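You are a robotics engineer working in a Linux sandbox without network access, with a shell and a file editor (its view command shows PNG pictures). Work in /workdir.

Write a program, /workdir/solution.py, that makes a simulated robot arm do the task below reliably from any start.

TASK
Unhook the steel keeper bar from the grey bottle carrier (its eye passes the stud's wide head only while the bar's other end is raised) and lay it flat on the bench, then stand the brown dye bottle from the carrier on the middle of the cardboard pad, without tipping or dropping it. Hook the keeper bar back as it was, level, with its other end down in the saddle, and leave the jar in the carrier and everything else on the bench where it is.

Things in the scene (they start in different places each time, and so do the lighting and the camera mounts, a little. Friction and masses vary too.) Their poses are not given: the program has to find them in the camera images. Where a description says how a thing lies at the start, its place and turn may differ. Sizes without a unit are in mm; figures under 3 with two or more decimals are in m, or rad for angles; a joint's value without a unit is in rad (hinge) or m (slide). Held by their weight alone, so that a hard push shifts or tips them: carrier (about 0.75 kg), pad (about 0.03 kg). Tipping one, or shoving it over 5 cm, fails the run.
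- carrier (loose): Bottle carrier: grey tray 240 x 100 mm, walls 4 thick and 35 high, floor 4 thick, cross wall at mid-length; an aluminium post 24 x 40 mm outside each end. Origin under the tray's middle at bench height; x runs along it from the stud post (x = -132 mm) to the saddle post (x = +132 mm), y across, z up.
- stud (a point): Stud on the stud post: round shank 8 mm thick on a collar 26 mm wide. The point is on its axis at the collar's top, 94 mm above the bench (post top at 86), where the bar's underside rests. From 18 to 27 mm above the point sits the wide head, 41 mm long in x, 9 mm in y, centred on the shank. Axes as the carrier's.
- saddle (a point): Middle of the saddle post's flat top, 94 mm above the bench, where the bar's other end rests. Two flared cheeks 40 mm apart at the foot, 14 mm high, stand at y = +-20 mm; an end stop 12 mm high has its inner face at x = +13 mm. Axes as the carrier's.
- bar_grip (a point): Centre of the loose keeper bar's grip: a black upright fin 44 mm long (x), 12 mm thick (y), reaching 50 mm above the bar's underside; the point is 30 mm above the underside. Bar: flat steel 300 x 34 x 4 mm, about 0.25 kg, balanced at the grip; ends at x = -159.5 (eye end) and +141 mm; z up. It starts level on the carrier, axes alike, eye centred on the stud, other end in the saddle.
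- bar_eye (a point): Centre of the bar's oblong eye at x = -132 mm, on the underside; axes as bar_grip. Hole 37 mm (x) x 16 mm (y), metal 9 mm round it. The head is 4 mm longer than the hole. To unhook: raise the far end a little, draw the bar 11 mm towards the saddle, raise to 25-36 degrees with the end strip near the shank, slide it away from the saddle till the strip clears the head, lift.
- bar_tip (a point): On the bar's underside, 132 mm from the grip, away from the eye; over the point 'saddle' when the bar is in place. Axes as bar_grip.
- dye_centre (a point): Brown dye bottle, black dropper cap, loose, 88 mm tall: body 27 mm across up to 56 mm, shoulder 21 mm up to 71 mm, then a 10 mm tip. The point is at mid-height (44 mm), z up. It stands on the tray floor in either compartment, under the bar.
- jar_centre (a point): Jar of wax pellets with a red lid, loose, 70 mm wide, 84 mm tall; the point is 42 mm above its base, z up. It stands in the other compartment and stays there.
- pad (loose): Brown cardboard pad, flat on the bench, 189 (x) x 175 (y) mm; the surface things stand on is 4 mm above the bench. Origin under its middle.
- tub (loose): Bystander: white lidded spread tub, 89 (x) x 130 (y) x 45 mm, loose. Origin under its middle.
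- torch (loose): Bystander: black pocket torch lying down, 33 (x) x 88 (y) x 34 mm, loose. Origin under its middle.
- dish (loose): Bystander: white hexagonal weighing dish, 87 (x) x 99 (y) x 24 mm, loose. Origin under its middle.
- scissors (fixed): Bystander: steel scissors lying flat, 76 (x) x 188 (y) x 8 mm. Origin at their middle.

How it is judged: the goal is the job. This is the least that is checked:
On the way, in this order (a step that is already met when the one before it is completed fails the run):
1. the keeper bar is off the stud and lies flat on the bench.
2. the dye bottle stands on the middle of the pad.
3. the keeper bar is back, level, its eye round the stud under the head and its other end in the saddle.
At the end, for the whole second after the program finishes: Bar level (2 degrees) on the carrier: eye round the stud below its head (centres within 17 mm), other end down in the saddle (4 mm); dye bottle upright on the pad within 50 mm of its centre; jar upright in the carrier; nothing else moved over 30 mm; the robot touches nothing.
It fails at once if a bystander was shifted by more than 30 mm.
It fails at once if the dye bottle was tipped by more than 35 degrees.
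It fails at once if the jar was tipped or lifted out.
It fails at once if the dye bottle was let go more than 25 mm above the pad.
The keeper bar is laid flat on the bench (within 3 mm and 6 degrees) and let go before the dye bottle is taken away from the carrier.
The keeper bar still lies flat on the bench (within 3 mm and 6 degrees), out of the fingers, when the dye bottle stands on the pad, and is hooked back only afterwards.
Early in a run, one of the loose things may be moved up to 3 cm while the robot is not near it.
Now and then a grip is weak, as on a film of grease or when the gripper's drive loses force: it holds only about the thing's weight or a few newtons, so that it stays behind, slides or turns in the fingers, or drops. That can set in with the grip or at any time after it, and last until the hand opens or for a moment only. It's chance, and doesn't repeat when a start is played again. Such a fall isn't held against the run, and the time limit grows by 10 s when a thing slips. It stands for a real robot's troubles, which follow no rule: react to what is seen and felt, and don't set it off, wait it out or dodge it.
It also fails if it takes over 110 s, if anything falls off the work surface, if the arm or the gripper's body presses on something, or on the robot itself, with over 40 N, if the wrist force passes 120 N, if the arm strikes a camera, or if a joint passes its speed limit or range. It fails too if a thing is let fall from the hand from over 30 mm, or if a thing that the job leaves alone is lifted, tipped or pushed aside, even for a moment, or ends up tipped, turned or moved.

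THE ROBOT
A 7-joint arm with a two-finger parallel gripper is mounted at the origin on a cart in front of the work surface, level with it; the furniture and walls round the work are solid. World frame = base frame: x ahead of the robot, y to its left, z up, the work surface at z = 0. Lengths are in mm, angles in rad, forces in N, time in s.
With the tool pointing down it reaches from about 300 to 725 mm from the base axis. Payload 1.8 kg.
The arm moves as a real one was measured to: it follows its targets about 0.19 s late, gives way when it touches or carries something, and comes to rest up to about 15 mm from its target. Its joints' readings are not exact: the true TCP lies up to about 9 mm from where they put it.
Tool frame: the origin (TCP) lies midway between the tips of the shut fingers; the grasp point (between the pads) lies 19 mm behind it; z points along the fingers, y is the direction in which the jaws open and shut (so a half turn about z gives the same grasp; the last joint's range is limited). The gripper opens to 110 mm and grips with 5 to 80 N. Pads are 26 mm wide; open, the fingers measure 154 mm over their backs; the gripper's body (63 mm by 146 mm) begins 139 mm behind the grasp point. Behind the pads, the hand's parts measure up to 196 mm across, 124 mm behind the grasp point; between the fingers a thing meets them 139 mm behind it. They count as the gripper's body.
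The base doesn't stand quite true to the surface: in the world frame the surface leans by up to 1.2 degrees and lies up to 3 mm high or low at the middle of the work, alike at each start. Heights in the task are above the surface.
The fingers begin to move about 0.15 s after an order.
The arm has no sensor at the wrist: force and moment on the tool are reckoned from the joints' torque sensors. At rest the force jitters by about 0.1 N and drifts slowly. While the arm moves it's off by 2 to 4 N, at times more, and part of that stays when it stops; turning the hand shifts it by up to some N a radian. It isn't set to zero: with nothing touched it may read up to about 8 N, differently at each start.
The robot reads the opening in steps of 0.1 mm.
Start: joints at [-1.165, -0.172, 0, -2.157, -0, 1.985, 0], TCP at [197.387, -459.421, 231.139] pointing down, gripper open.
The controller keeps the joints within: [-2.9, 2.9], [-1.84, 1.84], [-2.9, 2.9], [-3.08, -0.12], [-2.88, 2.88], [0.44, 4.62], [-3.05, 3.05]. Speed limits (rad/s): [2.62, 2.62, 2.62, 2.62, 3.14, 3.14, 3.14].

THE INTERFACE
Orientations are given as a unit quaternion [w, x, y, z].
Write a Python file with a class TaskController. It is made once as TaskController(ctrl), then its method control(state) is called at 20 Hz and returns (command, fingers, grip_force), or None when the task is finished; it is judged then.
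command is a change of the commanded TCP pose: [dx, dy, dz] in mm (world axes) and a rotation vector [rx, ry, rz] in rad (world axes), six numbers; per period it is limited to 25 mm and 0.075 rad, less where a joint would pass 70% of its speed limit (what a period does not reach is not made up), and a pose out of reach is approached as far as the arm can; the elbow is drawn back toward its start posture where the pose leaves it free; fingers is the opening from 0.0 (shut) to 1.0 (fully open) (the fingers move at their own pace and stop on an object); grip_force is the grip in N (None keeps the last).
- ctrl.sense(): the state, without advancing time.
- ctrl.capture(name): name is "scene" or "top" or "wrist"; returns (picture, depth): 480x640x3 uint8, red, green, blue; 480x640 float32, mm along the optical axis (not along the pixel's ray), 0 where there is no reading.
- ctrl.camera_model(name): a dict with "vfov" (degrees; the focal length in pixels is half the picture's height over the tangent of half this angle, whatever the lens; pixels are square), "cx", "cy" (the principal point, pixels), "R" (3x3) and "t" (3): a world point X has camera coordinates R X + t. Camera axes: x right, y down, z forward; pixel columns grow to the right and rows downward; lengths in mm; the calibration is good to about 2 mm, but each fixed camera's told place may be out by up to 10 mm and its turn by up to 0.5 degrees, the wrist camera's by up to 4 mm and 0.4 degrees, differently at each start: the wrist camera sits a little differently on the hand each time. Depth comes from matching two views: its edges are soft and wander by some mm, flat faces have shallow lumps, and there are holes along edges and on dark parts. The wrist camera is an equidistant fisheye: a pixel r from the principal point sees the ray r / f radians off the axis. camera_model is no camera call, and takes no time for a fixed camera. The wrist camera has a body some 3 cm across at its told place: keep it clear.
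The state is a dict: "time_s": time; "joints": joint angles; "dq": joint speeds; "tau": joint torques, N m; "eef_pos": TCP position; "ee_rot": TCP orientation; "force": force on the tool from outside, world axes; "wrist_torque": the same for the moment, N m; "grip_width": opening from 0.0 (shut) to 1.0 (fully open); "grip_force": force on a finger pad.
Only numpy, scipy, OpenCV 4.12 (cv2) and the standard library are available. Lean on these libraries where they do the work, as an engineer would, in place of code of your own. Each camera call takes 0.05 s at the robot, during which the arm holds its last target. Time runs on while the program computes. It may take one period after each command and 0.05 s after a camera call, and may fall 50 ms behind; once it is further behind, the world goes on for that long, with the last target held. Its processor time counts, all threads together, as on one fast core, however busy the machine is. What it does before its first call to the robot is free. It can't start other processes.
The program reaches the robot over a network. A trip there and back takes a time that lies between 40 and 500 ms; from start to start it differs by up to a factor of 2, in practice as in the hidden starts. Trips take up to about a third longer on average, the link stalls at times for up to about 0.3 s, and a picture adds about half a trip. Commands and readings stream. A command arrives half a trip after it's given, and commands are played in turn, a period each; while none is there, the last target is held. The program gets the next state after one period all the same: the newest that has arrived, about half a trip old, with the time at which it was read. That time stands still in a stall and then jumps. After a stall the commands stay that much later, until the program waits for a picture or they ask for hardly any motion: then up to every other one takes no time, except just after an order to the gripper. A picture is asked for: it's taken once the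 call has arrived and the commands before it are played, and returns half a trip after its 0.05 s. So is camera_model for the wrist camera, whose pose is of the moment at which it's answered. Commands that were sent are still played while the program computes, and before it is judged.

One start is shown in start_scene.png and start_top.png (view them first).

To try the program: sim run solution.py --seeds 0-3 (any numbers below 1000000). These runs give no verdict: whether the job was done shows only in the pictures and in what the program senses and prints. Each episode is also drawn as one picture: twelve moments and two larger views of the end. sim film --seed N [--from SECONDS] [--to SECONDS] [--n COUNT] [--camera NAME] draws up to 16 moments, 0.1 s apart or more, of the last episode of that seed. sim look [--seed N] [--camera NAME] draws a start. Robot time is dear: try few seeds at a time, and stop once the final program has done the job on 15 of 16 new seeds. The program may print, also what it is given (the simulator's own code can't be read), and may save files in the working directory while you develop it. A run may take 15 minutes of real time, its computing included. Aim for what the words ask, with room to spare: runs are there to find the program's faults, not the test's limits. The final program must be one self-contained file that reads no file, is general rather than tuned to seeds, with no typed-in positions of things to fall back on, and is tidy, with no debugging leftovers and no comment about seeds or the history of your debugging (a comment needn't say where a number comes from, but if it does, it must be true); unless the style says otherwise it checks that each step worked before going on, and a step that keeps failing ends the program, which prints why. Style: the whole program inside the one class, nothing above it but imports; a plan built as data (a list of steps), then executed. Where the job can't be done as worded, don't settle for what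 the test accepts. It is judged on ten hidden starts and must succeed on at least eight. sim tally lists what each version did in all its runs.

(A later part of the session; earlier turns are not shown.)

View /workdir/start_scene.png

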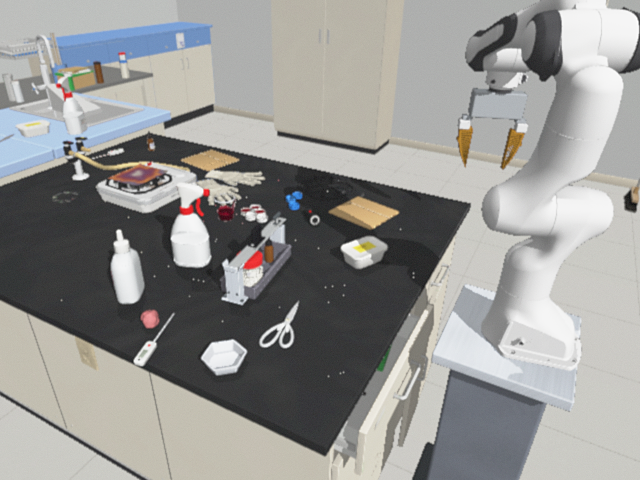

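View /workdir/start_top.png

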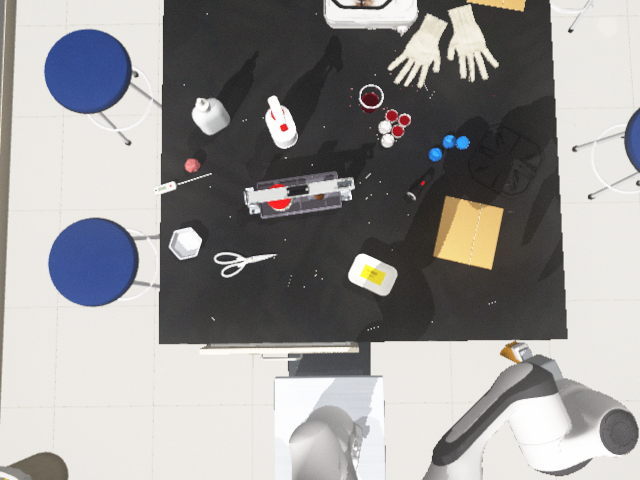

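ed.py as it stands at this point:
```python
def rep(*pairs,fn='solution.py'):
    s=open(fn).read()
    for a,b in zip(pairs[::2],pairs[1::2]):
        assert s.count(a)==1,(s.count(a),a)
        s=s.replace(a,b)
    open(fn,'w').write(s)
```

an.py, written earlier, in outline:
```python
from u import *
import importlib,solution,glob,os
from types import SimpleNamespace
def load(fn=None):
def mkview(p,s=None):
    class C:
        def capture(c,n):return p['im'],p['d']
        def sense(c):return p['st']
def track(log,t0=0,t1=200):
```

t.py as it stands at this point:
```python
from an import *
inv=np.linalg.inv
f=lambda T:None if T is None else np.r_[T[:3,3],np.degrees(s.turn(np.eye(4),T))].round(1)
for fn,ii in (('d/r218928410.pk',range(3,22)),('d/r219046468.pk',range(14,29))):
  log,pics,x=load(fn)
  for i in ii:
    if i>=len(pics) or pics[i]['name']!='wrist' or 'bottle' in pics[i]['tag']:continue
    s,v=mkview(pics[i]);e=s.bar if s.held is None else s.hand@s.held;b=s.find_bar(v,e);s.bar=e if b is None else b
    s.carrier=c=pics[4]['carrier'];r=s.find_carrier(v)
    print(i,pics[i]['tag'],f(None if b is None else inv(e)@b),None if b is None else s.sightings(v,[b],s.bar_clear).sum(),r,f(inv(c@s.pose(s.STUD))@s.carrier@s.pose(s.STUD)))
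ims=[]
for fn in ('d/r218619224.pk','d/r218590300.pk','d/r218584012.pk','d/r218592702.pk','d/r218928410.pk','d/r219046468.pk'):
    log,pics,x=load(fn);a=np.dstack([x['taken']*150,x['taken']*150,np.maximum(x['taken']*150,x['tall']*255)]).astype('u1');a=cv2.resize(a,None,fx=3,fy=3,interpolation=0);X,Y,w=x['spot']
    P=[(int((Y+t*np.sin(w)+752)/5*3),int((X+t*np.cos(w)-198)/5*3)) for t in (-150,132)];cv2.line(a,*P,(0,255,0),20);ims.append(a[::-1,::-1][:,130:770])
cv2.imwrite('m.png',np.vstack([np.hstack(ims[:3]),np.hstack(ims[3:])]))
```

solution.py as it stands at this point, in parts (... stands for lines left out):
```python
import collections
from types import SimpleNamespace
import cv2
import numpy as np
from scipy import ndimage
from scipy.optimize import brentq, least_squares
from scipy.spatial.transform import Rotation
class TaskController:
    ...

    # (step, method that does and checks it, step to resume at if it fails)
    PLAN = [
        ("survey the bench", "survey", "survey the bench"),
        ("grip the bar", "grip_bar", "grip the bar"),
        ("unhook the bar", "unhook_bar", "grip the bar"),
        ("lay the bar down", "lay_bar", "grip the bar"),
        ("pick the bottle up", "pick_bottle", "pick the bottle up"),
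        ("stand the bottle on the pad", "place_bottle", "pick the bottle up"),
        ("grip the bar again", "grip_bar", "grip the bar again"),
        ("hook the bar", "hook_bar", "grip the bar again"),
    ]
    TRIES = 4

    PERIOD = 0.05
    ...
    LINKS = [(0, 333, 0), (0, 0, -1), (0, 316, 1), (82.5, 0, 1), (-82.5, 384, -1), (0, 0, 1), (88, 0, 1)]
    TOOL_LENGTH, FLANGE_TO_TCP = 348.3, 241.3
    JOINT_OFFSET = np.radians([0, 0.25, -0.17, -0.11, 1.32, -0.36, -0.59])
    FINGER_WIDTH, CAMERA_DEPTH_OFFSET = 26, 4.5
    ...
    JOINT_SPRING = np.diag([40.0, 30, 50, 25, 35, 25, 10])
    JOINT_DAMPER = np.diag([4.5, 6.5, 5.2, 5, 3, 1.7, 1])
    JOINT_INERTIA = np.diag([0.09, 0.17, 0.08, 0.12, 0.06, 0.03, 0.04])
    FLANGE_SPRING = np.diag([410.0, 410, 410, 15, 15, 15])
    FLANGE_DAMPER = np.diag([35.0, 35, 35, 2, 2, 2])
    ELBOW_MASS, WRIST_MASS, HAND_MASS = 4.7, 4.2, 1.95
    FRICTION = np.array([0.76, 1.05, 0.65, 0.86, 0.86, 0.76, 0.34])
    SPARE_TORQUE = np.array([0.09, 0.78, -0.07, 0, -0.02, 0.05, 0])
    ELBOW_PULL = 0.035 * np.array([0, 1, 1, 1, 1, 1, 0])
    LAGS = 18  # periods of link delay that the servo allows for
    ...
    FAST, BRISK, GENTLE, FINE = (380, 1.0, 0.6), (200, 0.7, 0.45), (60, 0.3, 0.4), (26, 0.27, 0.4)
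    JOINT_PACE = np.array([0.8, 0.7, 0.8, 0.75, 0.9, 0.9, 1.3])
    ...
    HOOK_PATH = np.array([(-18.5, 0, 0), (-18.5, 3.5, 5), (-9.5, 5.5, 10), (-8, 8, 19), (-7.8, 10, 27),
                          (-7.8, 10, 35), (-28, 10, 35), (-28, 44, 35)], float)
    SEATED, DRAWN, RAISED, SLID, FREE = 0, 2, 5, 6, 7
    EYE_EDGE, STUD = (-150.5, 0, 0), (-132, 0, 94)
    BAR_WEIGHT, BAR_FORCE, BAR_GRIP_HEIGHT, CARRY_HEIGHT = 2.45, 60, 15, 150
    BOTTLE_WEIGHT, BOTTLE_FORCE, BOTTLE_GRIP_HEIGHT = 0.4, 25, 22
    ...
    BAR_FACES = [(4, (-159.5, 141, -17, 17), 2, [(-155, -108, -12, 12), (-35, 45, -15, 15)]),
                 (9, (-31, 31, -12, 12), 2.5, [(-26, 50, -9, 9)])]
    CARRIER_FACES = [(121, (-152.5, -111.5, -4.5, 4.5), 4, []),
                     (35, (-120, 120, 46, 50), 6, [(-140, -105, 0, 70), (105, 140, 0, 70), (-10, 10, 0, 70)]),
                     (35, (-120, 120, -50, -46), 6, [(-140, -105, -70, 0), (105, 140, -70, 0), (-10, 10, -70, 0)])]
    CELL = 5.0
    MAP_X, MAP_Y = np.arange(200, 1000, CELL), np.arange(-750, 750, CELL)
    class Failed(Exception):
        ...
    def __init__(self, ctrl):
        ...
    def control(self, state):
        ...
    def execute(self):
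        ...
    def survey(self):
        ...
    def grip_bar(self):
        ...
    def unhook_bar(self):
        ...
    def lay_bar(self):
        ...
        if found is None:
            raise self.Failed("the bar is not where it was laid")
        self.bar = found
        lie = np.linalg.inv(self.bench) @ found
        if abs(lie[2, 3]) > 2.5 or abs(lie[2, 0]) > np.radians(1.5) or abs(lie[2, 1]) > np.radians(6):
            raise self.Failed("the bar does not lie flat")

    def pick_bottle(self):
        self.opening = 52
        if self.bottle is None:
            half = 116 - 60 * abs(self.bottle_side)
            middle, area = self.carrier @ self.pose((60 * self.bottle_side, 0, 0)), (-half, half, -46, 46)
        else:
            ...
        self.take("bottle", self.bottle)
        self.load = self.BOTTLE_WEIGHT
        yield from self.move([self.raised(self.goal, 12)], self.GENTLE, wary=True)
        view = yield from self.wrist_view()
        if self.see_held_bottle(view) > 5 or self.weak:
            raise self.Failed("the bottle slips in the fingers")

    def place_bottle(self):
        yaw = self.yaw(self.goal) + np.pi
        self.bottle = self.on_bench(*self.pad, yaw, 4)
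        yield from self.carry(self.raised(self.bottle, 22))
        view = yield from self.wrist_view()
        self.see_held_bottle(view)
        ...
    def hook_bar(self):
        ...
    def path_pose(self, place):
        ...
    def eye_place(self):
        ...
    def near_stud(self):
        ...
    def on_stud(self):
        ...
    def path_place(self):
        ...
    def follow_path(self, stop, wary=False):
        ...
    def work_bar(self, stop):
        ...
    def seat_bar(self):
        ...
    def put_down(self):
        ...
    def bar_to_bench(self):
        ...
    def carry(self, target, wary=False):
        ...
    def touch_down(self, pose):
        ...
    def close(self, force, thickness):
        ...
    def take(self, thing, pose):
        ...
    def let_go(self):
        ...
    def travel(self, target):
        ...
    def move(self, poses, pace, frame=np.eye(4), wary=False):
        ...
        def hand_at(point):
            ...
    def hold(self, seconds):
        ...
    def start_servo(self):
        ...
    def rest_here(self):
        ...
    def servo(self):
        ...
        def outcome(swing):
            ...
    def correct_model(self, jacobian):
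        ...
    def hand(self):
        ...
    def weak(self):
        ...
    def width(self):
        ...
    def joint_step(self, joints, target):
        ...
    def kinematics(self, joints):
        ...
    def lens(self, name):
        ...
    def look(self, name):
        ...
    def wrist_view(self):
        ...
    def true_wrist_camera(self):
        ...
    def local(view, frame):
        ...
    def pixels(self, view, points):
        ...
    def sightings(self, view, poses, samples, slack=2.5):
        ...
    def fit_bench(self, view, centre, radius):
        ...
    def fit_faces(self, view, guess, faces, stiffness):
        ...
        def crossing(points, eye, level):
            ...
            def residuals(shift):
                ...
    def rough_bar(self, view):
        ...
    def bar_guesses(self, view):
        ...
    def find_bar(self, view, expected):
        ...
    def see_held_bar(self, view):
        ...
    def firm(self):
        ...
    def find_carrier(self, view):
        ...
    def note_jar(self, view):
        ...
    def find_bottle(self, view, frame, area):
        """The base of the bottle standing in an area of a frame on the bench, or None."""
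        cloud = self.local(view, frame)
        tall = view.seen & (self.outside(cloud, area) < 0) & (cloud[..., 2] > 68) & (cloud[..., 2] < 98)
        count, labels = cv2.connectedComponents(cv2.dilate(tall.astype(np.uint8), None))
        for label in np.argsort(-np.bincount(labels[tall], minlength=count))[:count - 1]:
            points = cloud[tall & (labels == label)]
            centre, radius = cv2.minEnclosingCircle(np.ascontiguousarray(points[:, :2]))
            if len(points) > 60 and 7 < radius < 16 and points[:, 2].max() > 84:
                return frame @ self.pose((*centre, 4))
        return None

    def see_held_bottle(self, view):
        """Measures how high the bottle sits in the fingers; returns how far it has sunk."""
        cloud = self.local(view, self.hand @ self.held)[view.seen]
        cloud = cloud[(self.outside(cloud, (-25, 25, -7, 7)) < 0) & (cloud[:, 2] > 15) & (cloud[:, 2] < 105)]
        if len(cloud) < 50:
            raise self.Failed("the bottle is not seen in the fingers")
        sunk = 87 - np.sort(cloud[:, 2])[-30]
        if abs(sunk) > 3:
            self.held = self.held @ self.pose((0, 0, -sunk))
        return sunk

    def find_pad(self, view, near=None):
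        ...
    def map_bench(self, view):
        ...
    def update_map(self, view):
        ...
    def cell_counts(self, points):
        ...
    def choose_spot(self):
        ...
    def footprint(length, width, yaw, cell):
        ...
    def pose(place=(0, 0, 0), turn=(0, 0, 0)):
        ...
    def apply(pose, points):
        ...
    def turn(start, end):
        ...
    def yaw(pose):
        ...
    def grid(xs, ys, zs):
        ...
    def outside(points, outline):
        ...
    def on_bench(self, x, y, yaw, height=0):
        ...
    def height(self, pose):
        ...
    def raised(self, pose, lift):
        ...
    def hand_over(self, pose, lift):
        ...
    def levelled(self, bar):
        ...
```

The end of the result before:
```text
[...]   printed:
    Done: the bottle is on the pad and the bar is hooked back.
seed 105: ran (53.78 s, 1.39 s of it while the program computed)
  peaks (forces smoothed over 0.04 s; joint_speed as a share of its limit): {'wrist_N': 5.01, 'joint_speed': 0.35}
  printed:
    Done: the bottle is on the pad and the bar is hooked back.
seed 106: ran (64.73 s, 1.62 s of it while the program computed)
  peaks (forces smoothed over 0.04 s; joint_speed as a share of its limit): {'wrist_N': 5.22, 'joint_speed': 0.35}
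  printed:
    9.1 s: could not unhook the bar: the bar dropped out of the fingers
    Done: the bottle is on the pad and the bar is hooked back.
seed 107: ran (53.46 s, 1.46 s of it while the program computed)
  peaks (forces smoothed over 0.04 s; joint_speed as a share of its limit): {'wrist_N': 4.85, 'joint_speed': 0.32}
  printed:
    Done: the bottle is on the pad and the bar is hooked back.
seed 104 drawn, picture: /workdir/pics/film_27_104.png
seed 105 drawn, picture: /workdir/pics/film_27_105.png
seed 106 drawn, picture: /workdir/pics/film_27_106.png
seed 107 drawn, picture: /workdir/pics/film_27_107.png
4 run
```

```bash
cd /workdir; sim run solution.py --seeds 108-111 | grep -v drawn; sim run solution.py --seeds 112-115 | grep -v drawn; python3 - <<'E'
import cv2,glob,numpy as np
for h in (0,1):
    ims=[]
    for s in range(100+8*h,108+8*h):
        a=cv2.imread(sorted(glob.glob(f'pics/film_*_{s}.png'))[-1])
        b=np.hstack([cv2.resize(a[0:225,0:300],(300,225)),a[450:675,900:1200]]);b=np.vstack([b[:,:300],b[:,300:]])
        c=np.hstack([b,a[675:,120:480],a[675:,720:1080]]);cv2.putText(c,str(s),(310,30),0,.8,(0,255,255),2);ims.append(c)
    cv2.imwrite(f'e{h}.png',np.vstack([np.hstack(ims[i:i+2]) for i in range(0,8,2)]))
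E
```

View /workdir/e0.png

View /workdir/e1.png

```text
seed 108: ran (48.03 s, 0.81 s of it while the program computed)
  peaks (forces smoothed over 0.04 s; joint_speed as a share of its limit): {'wrist_N': 9.88, 'joint_speed': 0.39}
  printed:
    24.1 s: could not pick the bottle up: the grip on the bottle is weak
    31.4 s: could not pick the bottle up: the fingers closed to 39 mm instead of 25 mm
    38.2 s: could not pick the bottle up: the fingers closed to 39 mm instead of 25 mm
    45.3 s: could not pick the bottle up: the fingers closed to 39 mm instead of 25 mm
    Stopping: 'pick the bottle up' failed 4 times.
seed 109: ran (53.98 s, 1.77 s of it while the program computed)
  peaks (forces smoothed over 0.04 s; joint_speed as a share of its limit): {'wrist_N': 5.31, 'joint_speed': 0.38}
  printed:
    Done: the bottle is on the pad and the bar is hooked back.
seed 110: ran (53.76 s, 1.38 s of it while the program computed)
  peaks (forces smoothed over 0.04 s; joint_speed as a share of its limit): {'wrist_N': 4.78, 'joint_speed': 0.35}
  printed:
    Done: the bottle is on the pad and the bar is hooked back.
seed 111: ran (58.94 s, 1.39 s of it while the program computed)
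  peaks (forces smoothed over 0.04 s; joint_speed as a share of its limit): {'wrist_N': 5.56, 'joint_speed': 0.32}
  printed:
    Done: the bottle is on the pad and the bar is hooked back.
4 run
seed 112: ran (52.47 s, 1.55 s of it while the program computed)
  peaks (forces smoothed over 0.04 s; joint_speed as a share of its limit): {'wrist_N': 5.5, 'joint_speed': 0.41}
  printed:
    Done: the bottle is on the pad and the bar is hooked back.
seed 113: ran (52.82 s, 1.62 s of it while the program computed)
  peaks (forces smoothed over 0.04 s; joint_speed as a share of its limit): {'wrist_N': 5.03, 'joint_speed': 0.34}
  printed:
    Done: the bottle is on the pad and the bar is hooked back.
seed 114: ran (53.6 s, 1.52 s of it while the program computed)
  peaks (forces smoothed over 0.04 s; joint_speed as a share of its limit): {'wrist_N': 5.5, 'joint_speed': 0.43}
  printed:
    Done: the bottle is on the pad and the bar is hooked back.
seed 115: ran (58.89 s, 1.56 s of it while the program computed)
  peaks (forces smoothed over 0.04 s; joint_speed as a share of its limit): {'wrist_N': 5.24, 'joint_speed': 0.35}
  printed:
    Done: the bottle is on the pad and the bar is hooked back.
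4 run
```

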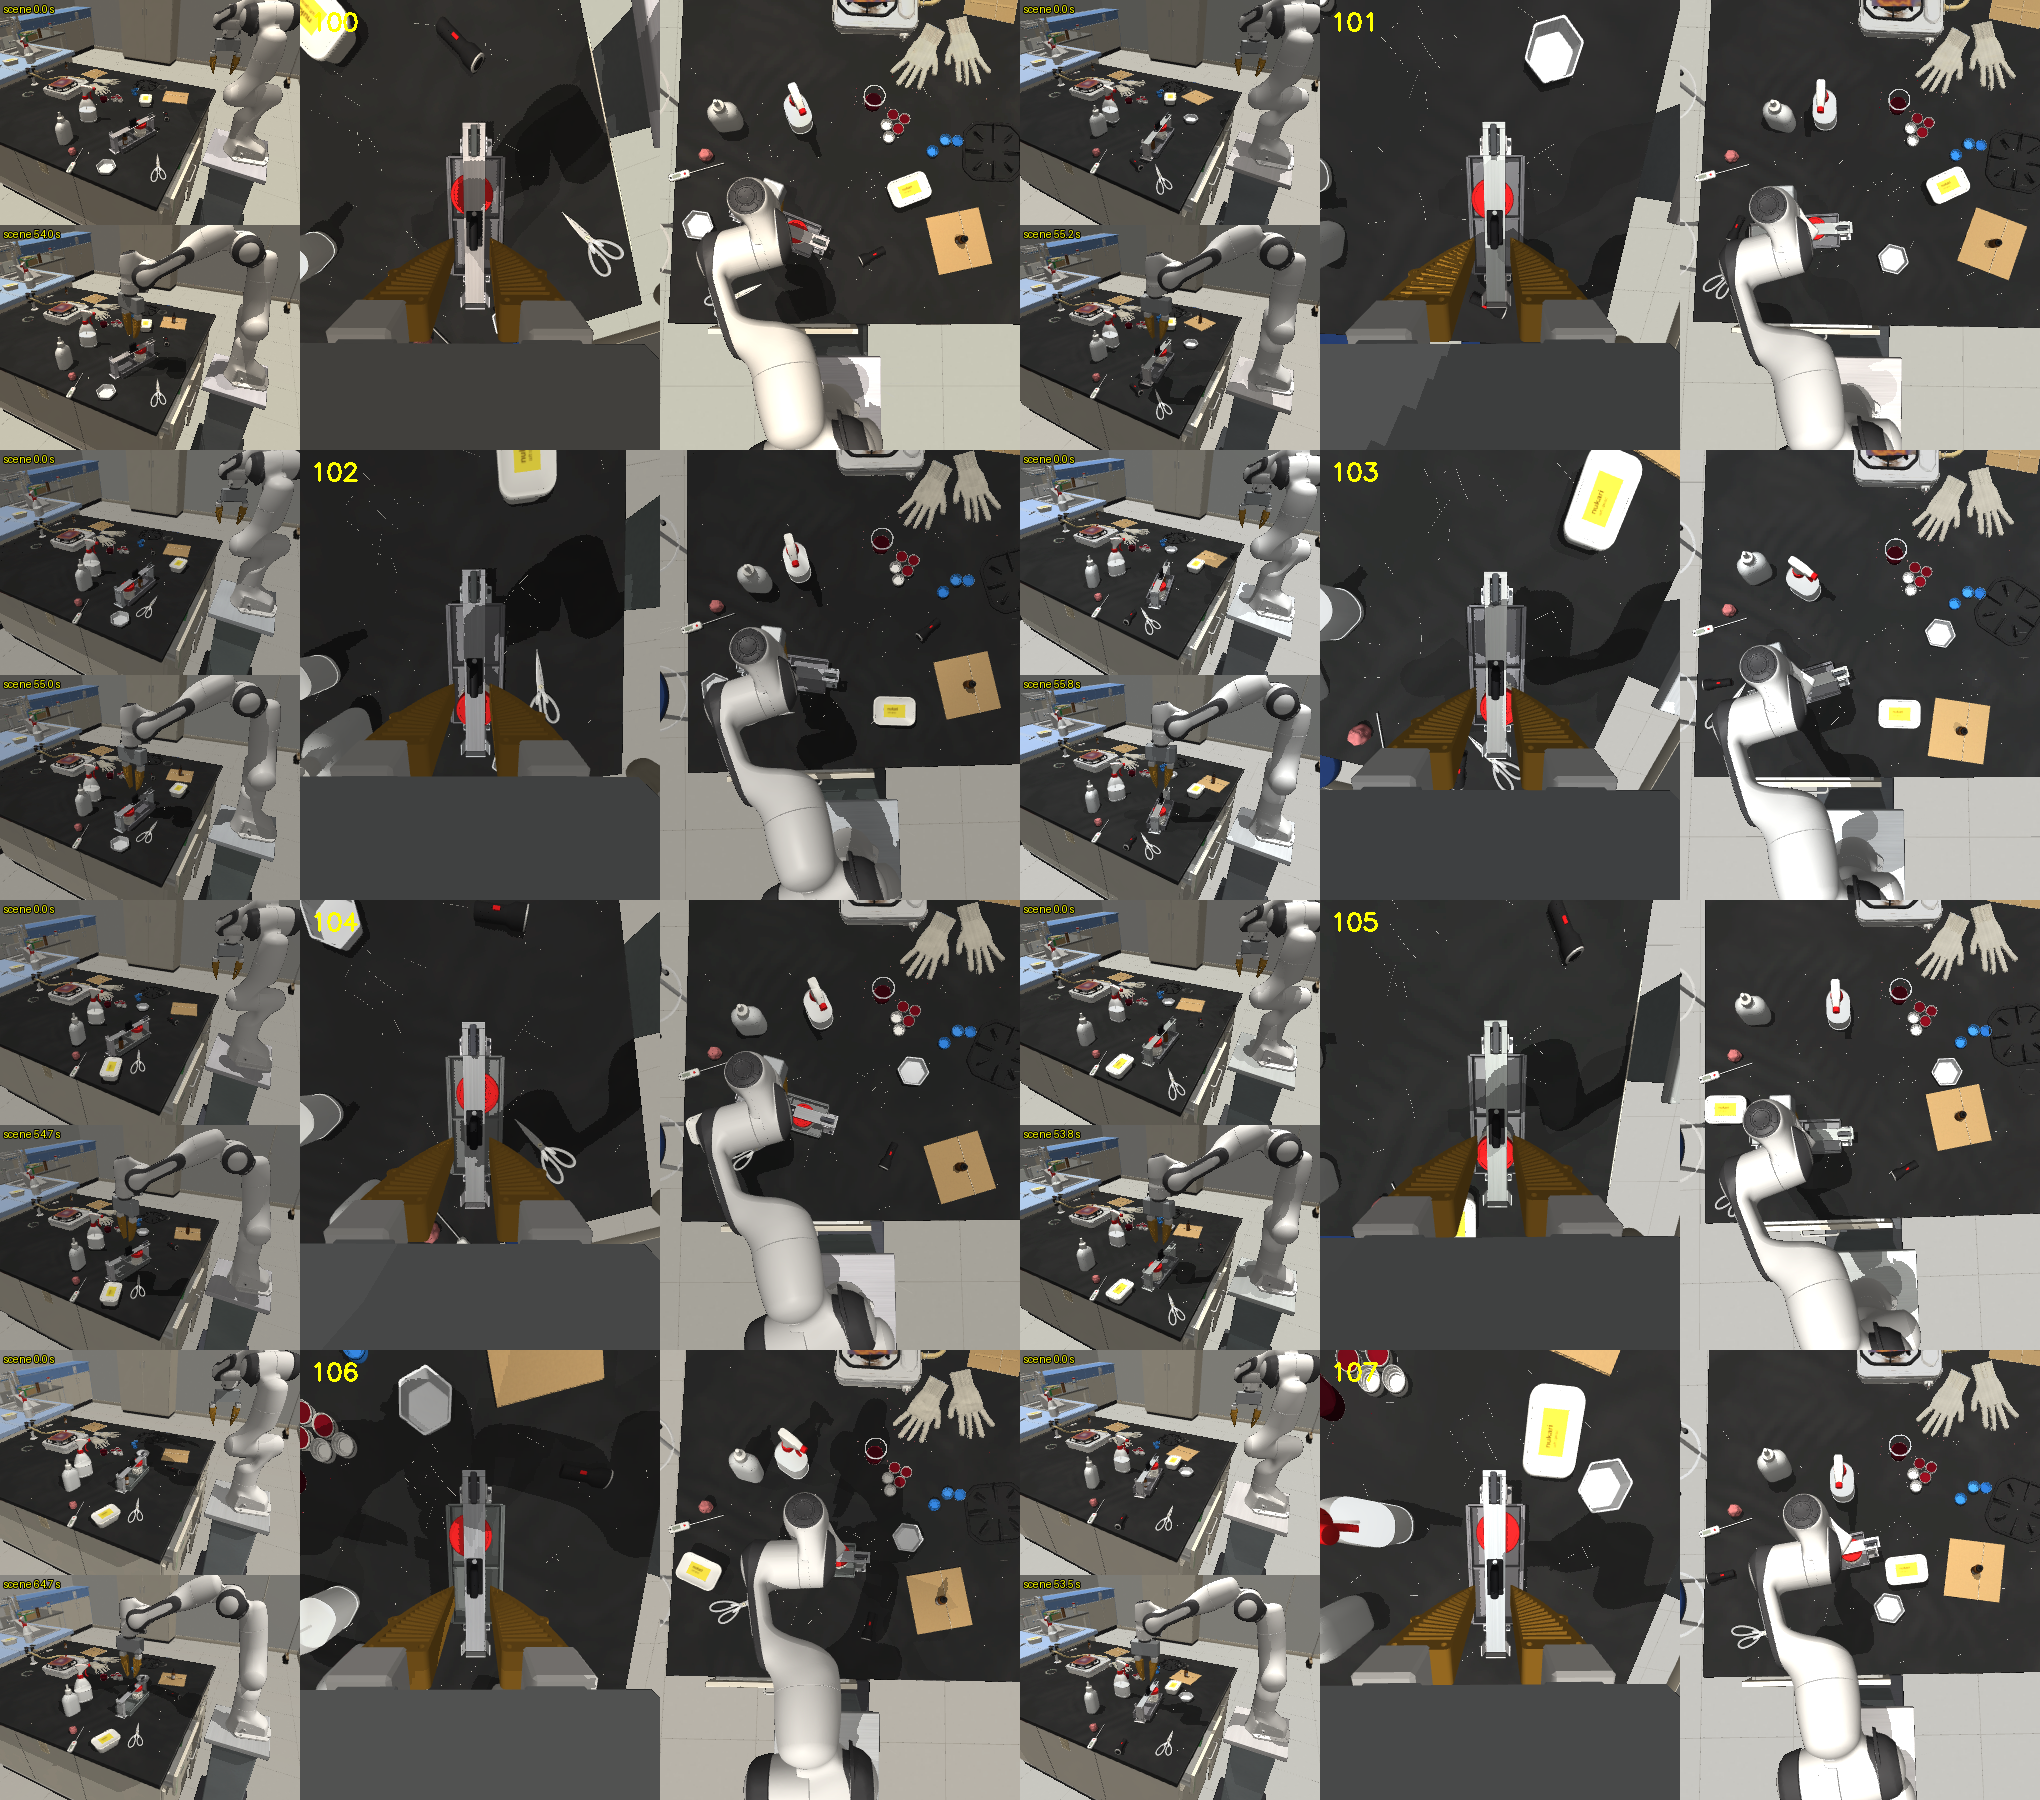

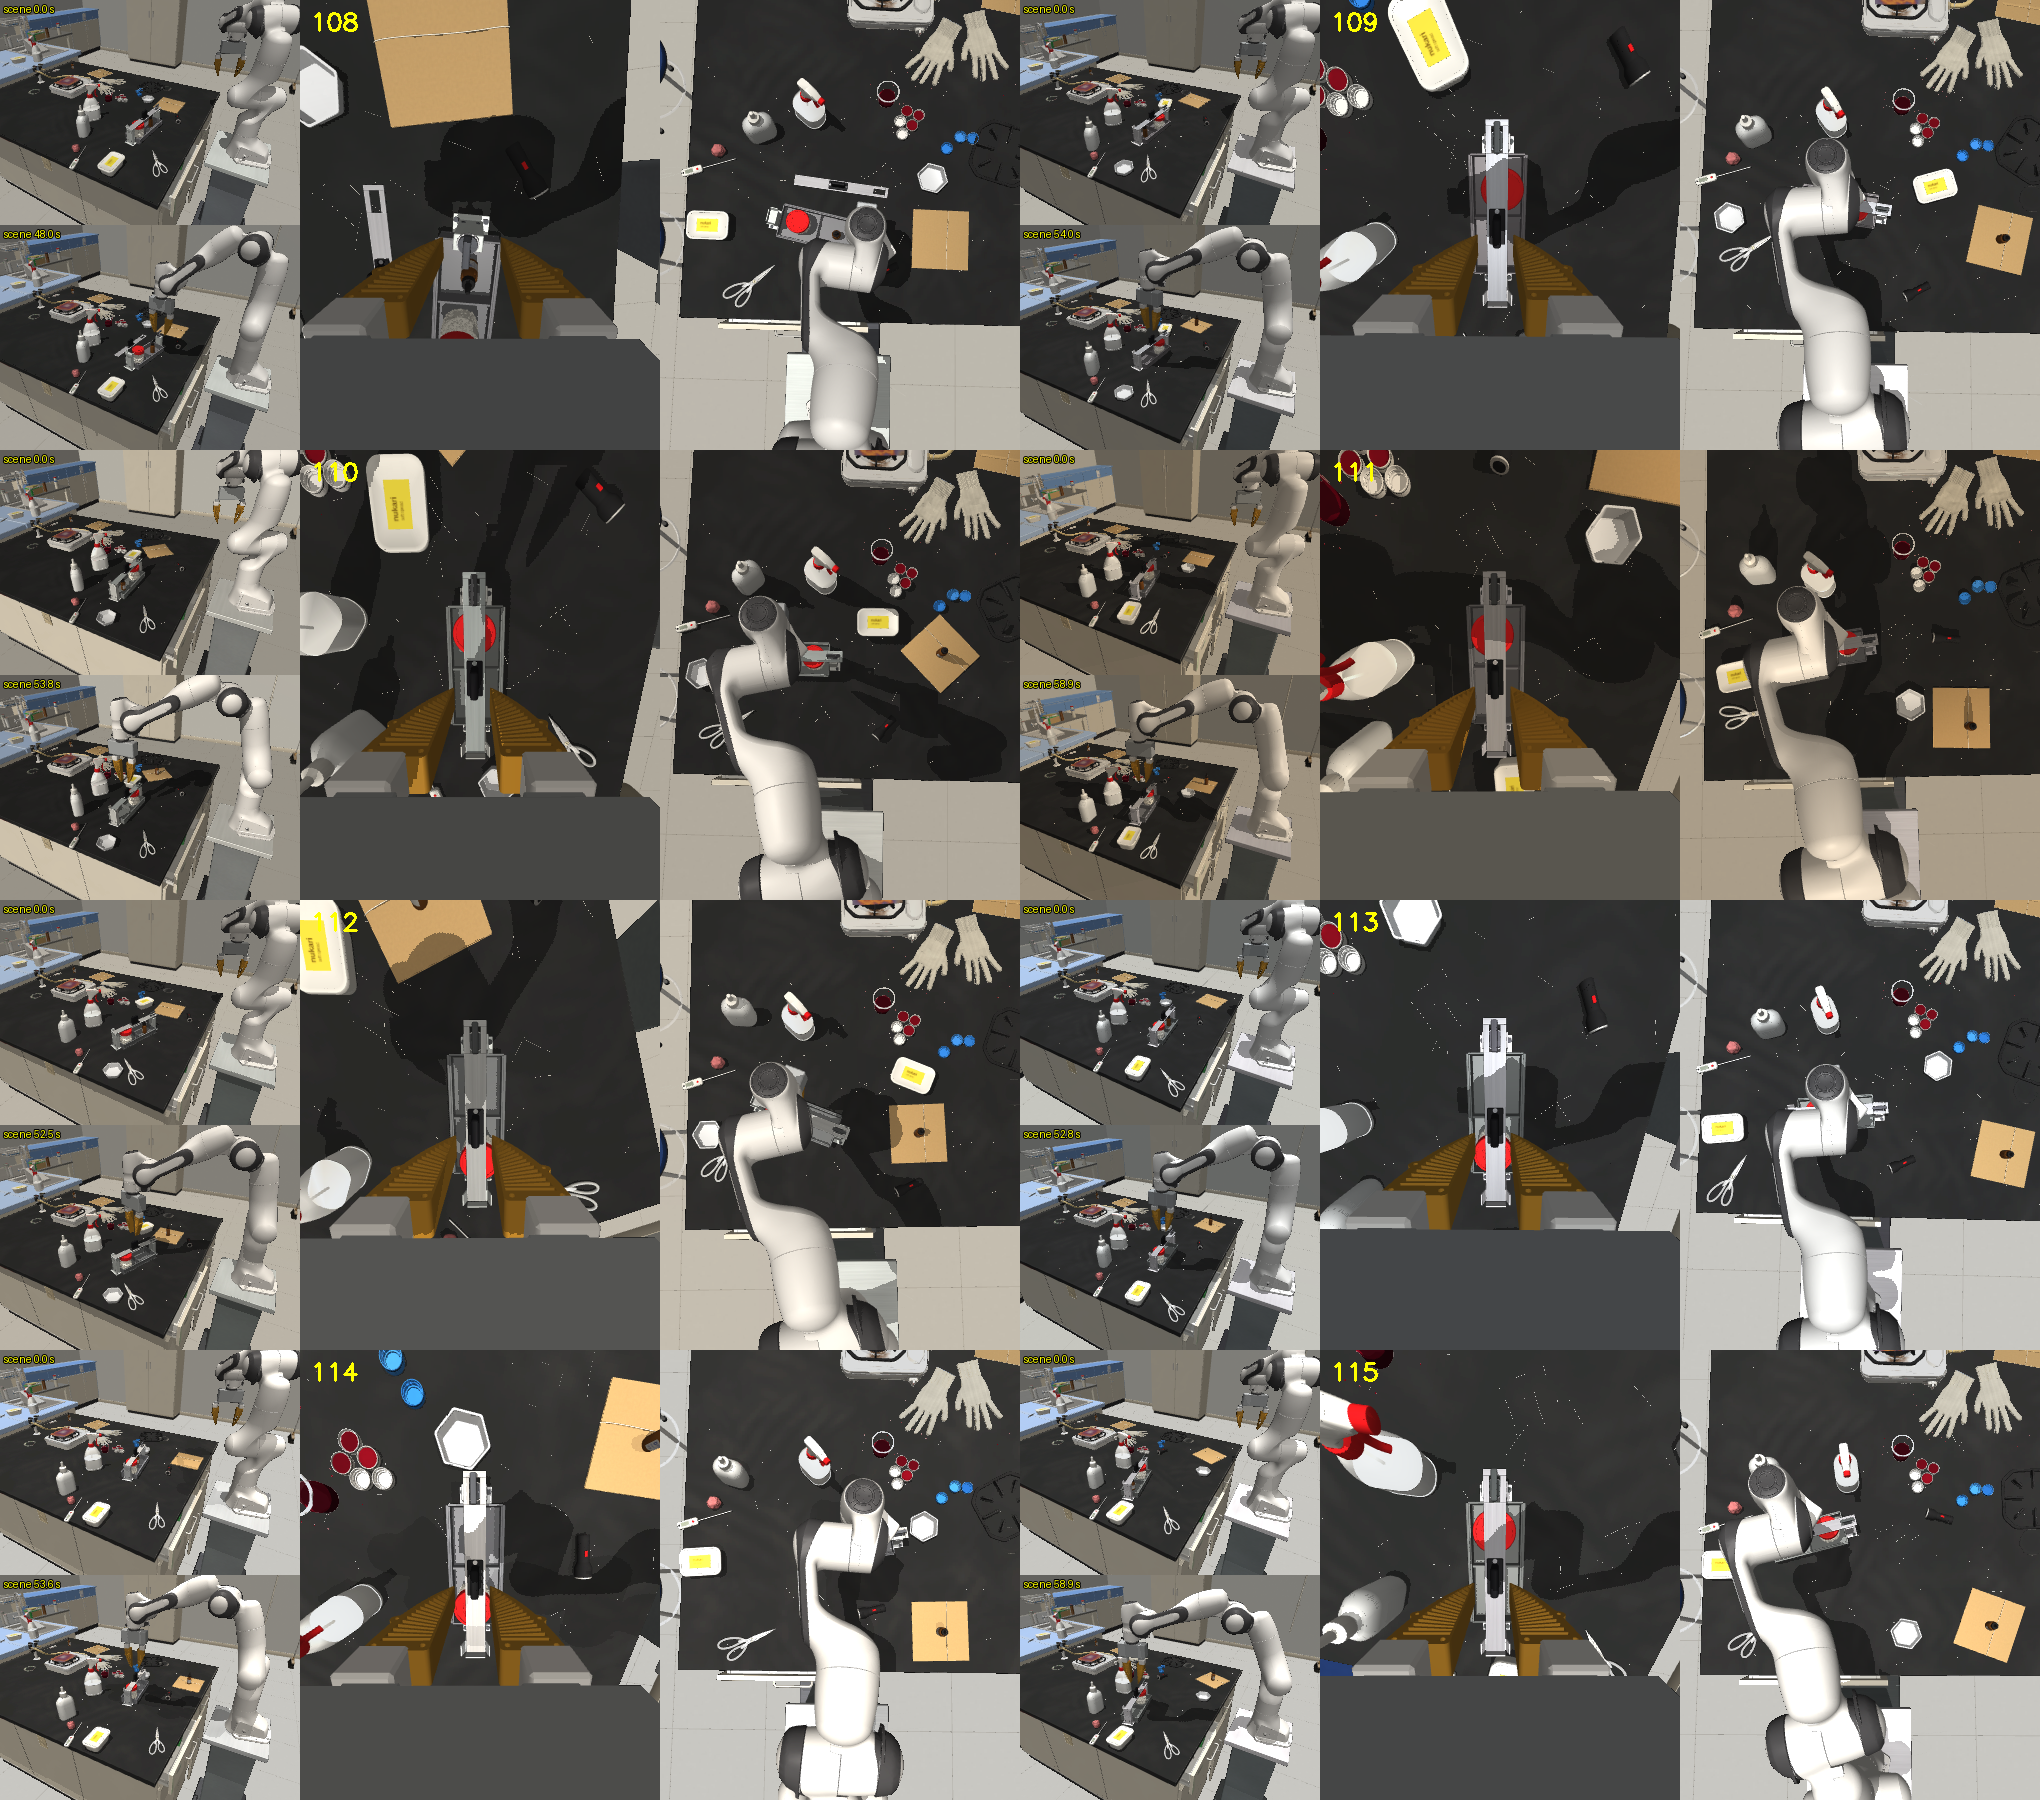

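```bash
cd /workdir; python3 - <<'E'
from ed import rep
s=open('solution.py').read()
def between(a,b):
    i=s.index(a);return s[i:s.index(b,i)]
rep(between("        for label in np.argsort(-np.bincount(labels[tall]","    def see_held_bottle"),'''        bases = []
        for label in np.flatnonzero(np.bincount(labels[tall]) > 60):
            points = cloud[tall & (labels == label)]
            centre, radius = cv2.minEnclosingCircle(np.ascontiguousarray(points[:, :2]))
            base = frame @ self.pose((*centre, 4))
            on_post = self.outside(np.abs(np.linalg.inv(self.carrier) @ base[:, 3]), (112, 160, -30, 30)) < 0
            if 7 < radius < 16 and points[:, 2].max() > 80 and not on_post:
                bases.append(base)
        return min(bases, key=lambda base: np.linalg.norm(base[:3, 3] - frame[:3, 3]), default=None)

''',"        count, labels = cv2.connectedComponents(cv2.dilate(tall","        _, labels = cv2.connectedComponents(cv2.dilate(tall")
E
cat > t.py <<'E'
from an import *
inv=np.linalg.inv
for fn in sorted(glob.glob('d/r*.pk'))[2:]:
    log,pics,x=load(fn);o=[]
    for i,p in enumerate(pics):
        if p['tag']=='pick_bottle' and p['held'] is None:
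            s,v=mkview(p);b=s.find_bottle(v,s.carrier,(-220,220,-200,200));o.append(None if b is None else (inv(s.carrier)@b)[:2,3].round())
        if p['tag']=='place_bottle' and p['held'] is None:
            s,v=mkview(p);F=s.on_bench(*x['pad'],0);b=s.find_bottle(v,F,(-150,150,-150,150));o.append(None if b is None else (inv(F)@b)[:2,3].round())
    print(fn,o)
E
python3 t.py
cat > fake.txt <<'E'

_c=TaskController.control
FAKE=%s
def control(s,st):
    if not hasattr(s,'todo'):
        s.todo=list(FAKE); s.on=0
        class C:
            def __getattr__(c,k): return getattr(real,k)
            def sense(c):
                x=dict(real.sense())
                if s.on>0: x['grip_force']*=.3
                return x
        real=s.ctrl; s.ctrl=C()
    if s.opening>0: s.on=0
    if s.todo and s.on<=0 and s.opening==0 and s.tag==s.todo[0][0] and eval(s.todo[0][1]): s.on=s.todo.pop(0)[2]; s.say('FAKE')
    st=dict(st)
    if s.on>0: st['grip_force']*=.3; s.on-=1
    return _c(s,st)
TaskController.control=control
E
mkf(){ cat solution.py wrap.txt > $1; python3 -c "import sys;print(open('fake.txt').read()%sys.argv[1])" "$2" >> $1; }
mkf dev1.py "[('pick_bottle','True',999),('pick_bottle','s.holding',999),('hook_bar','s.height(s.goal)>60',2),('hook_bar','s.on_stud()',999)]"
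mkf dev2.py "[('unhook_bar','s.path_place()>4.5',999),('unhook_bar','s.path_place()>1.5 and s.height(s.goal)>150',2),('hook_bar','s.height(s.goal)>200',999),('hook_bar','s.on_stud() and s.path_place()<5.2',999)]"
sim run dev1.py --seeds 108 | grep -v -e "held d" -e "stud d"; sim run dev2.py --seeds 111 | grep -v -e "held d"
```

```text
d/r218344743.pk [array([67., -8.]), array([-4., -1.])]
d/r218584012.pk [array([60.,  1.]), array([-1., -4.])]
d/r218590300.pk [array([58., -0.]), array([-3., -2.])]
d/r218592702.pk [array([-52.,  -1.]), array([-2., -2.])]
d/r218619224.pk [array([-58.,  -7.]), array([-1., -4.])]
d/r218928410.pk [array([25.,  7.]), array([ 1., -1.])]
d/r219046468.pk [array([52.,  5.]), array([-0., -2.])]
d/r219112116.pk [array([-52.,  -1.]), None, None, None, None]
d/r219345614.pk [array([-63.,   7.]), array([-1., -2.])]
d/r219351539.pk [array([-47.,   1.]), array([-2., -1.])]
d/r219357140.pk [array([50.,  4.]), array([-1., -2.])]
d/r219360141.pk [array([53., -4.]), array([-0., -2.])]
d/r219465824.pk [array([-46.,   5.]), array([ 0., -1.])]
seed 108: stopped at 97.82 s: the program stopped with an error, or used up its computing time (97.82 s, 2.81 s of it while the program computed)
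  peaks (forces smoothed over 0.04 s; joint_speed as a share of its limit): {'wrist_N': 5.04, 'joint_speed': 0.39}
  printed:
    Traceback (most recent call last):
      File "/workdir/dev1.py", line 1015, in control
        return _c(s,st)
      File "/workdir/dev1.py", line 973, in control
        pickle.dump((s.log,s.pics,{k:getattr(s,k,None) for k in ('taken','tall','spot','pad')}),open(fn,'wb'))
        ~~~~~~~~~~~^^^^^^^^^^^^^^^^^^^^^^^^^^^^^^^^^^^^^^^^^^^^^^^^^^^^^^^^^^^^^^^^^^^^^^^^^^^^^^^^^^^^^^^^^^^
    OSError: [Errno 27] File too large
    0.0 == survey
    0.3 pad [ 532. -304.]
    0.8 == grip_bar
    5.8 == unhook_bar
    8.5 WEAK 23.3 10.9
    8.6 strong 60.0 9.3
    14.6 == lay_bar
    14.9 spot [676.11  13.93   1.45] clear 54
    20.8 == pick_bottle
    22.9 bottle at [-4.   0.9]
    24.6 FAKE
    25.4 s: could not pick the bottle up: the grip on the bottle is weak
    26.7 == pick_bottle
    28.1 bottle at [0.2 0.2]
    30.6 FAKE
    30.7 WEAK 7.0 23.2
    31.6 bottle d [0.0, 0.0, -0.0, -0.0, -0.0, -0.0] -0.28079224
    31.6 s: could not pick the bottle up: the bottle slips in the fingers
    32.8 strong 7.0 23.2
    34.0 == pick_bottle
    35.5 bottle at [-0.1  1.5]
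    39.1 bottle d [0.0, -0.0, 0.0, 0.0, 0.0, -0.0] -1.3467865
    39.1 == place_bottle
    42.9 bottle d [0.0, -0.0, 0.0, 0.0, 0.0, -0.0] -1.2653198
    42.9 pad [ 514. -310.]
    46.3 bottle at [-0.8  0.5]
    46.3 == grip_bar
    51.0 == hook_bar
    51.4 FAKE
    51.5 WEAK 18.0 9.5
    51.6 strong 60.0 9.5
    56.3 FAKE
    56.4 WEAK 18.0 9.5
    57.0 s: could not hook the bar: the bar slips in the fingers
    61.2 strong 18.0 9.5
    62.5 == grip_bar
    65.9 == hook_bar
    68.5 s: could not hook the bar: the stud is not in sight
    74.2 == grip_bar
    77.8 == hook_bar
    80.6 s: could not hook the bar: the stud is not in sight
    86.2 == grip_bar
    89.6 == hook_bar
    92.2 s: could not hook the bar: the stud is not in sight
    Stopping: 'hook the bar' failed 4 times.
    d/r220543449.pk
seed 108 drawn, picture: /workdir/pics/film_36_108.png
1 run
seed 111: stopped at 87.39 s: the program stopped with an error, or used up its computing time (87.39 s, 2.71 s of it while the program computed)
  peaks (forces smoothed over 0.04 s; joint_speed as a share of its limit): {'wrist_N': 5.41, 'joint_speed': 0.32}
  printed:
    Traceback (most recent call last):
      File "/workdir/dev2.py", line 1015, in control
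        return _c(s,st)
      File "/workdir/dev2.py", line 973, in control
        pickle.dump((s.log,s.pics,{k:getattr(s,k,None) for k in ('taken','tall','spot','pad')}),open(fn,'wb'))
        ~~~~~~~~~~~^^^^^^^^^^^^^^^^^^^^^^^^^^^^^^^^^^^^^^^^^^^^^^^^^^^^^^^^^^^^^^^^^^^^^^^^^^^^^^^^^^^^^^^^^^^
    OSError: [Errno 27] File too large
    0.0 == survey
    0.3 pad [ 451. -323.]
    1.0 == grip_bar
    4.2 stud d [-0.2, -0.0, 0.5, -0.0, 0.1, -0.1] eye [-18.3, 0.0, -0.5] 0.1 True
    6.8 stud d [0.8, 0.1, 0.5, -0.0, -0.0, 0.2] eye [-19.2, 0.2, -0.4] -0.1 True
    6.8 == unhook_bar
    8.6 stud d [-0.5, -0.1, -0.1, -0.0, 0.0, -0.1] eye [-8.5, -0.8, 5.0] 10.2 True
    10.7 FAKE
    10.8 WEAK 18.0 9.8
    11.3 stud d [-0.7, 0.1, 0.1, -0.0, -0.1, -0.1] eye [-6.5, -0.2, 10.5] 35.0 True
    11.3 s: could not unhook the bar: the bar slips in the fingers
    12.4 stud d [0.1, 0.2, -0.2, 0.0, 0.1, 0.1] eye [-7.8, -0.6, 9.4] 34.8 True
    13.5 stud d [0.0, -0.0, 0.3, -0.0, -0.0, -0.1] eye [-7.6, -0.1, 9.6] 34.6 True
    17.4 strong 18.0 9.8
    18.7 == grip_bar
    22.4 stud d [0.6, -0.1, -0.2, 0.1, 0.0, 0.1] eye [-19.6, 0.1, -0.2] -0.2 True
    22.4 == unhook_bar
    24.2 stud d [-0.1, -0.3, 0.2, -0.1, -0.0, -0.1] eye [-9.5, -0.3, 4.2] 10.0 True
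    24.7 FAKE
    24.7 WEAK 18.0 9.8
    24.8 strong 60.0 9.8
    25.7 stud d [0.3, 0.2, -0.3, -0.0, -0.0, 0.1] eye [-8.7, 0.1, 8.2] 16.6 True
    28.0 stud d [-0.5, 0.1, -0.1, -0.0, -0.1, -0.2] eye [-7.1, -0.1, 10.1] 35.1 True
    31.2 stud d [0.3, -0.1, -0.1, 0.0, 0.0, 0.0] eye [-28.7, 0.2, 44.7] 34.9 True
    31.2 == lay_bar
    31.7 spot [388.86 208.93   1.7 ] clear 36
    38.5 == pick_bottle
    41.2 bottle at [-9.  -1.1]
    44.9 bottle d [0.0, 0.0, 0.0, 0.0, -0.0, -0.0] -1.5810013
    44.9 == place_bottle
    49.9 bottle d [0.0, 0.0, 0.0, 0.0, -0.0, -0.0] -1.6200562
    49.9 pad [ 409. -323.]
    53.8 bottle at [-1.5  1.1]
    53.8 == grip_bar
    59.3 == hook_bar
    61.0 FAKE
    61.0 WEAK 18.0 9.8
    62.1 s: could not hook the bar: the bar slips in the fingers
    66.4 strong 18.0 9.8
    67.7 == grip_bar
    71.4 == hook_bar
    75.0 stud d [0.6, 0.7, -0.3, 0.1, -0.1, 0.1] eye [-27.5, 0.9, 43.4] 34.9 True
    77.4 stud d [-1.6, -0.3, 0.3, -0.1, 0.1, -0.2] eye [-26.3, -0.0, 10.1] 35.1 True
    78.6 FAKE
    78.7 WEAK 18.0 9.8
    79.2 stud d [0.3, -0.1, 0.3, -0.0, 0.0, 0.1] eye [-8.0, -0.0, 9.9] 35.0 True
    80.3 stud d [0.1, -0.1, 0.0, 0.0, -0.0, 0.0] eye [-7.8, 0.1, 9.8] 34.6 True
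    81.4 stud d [-0.1, -0.1, 0.2, -0.0, -0.0, 0.0] eye [-7.5, -0.0, 10.0] 33.9 True
    85.3 strong 18.0 9.8
    87.3 stud d [0.2, -0.4, 0.2, 0.1, 0.1, 0.1] eye [-18.7, 0.5, -0.2] 0.1 True
    Done: the bottle is on the pad and the bar is hooked back.
    d/r220761532.pk
seed 111 drawn, picture: /workdir/pics/film_37_111.png
1 run
```

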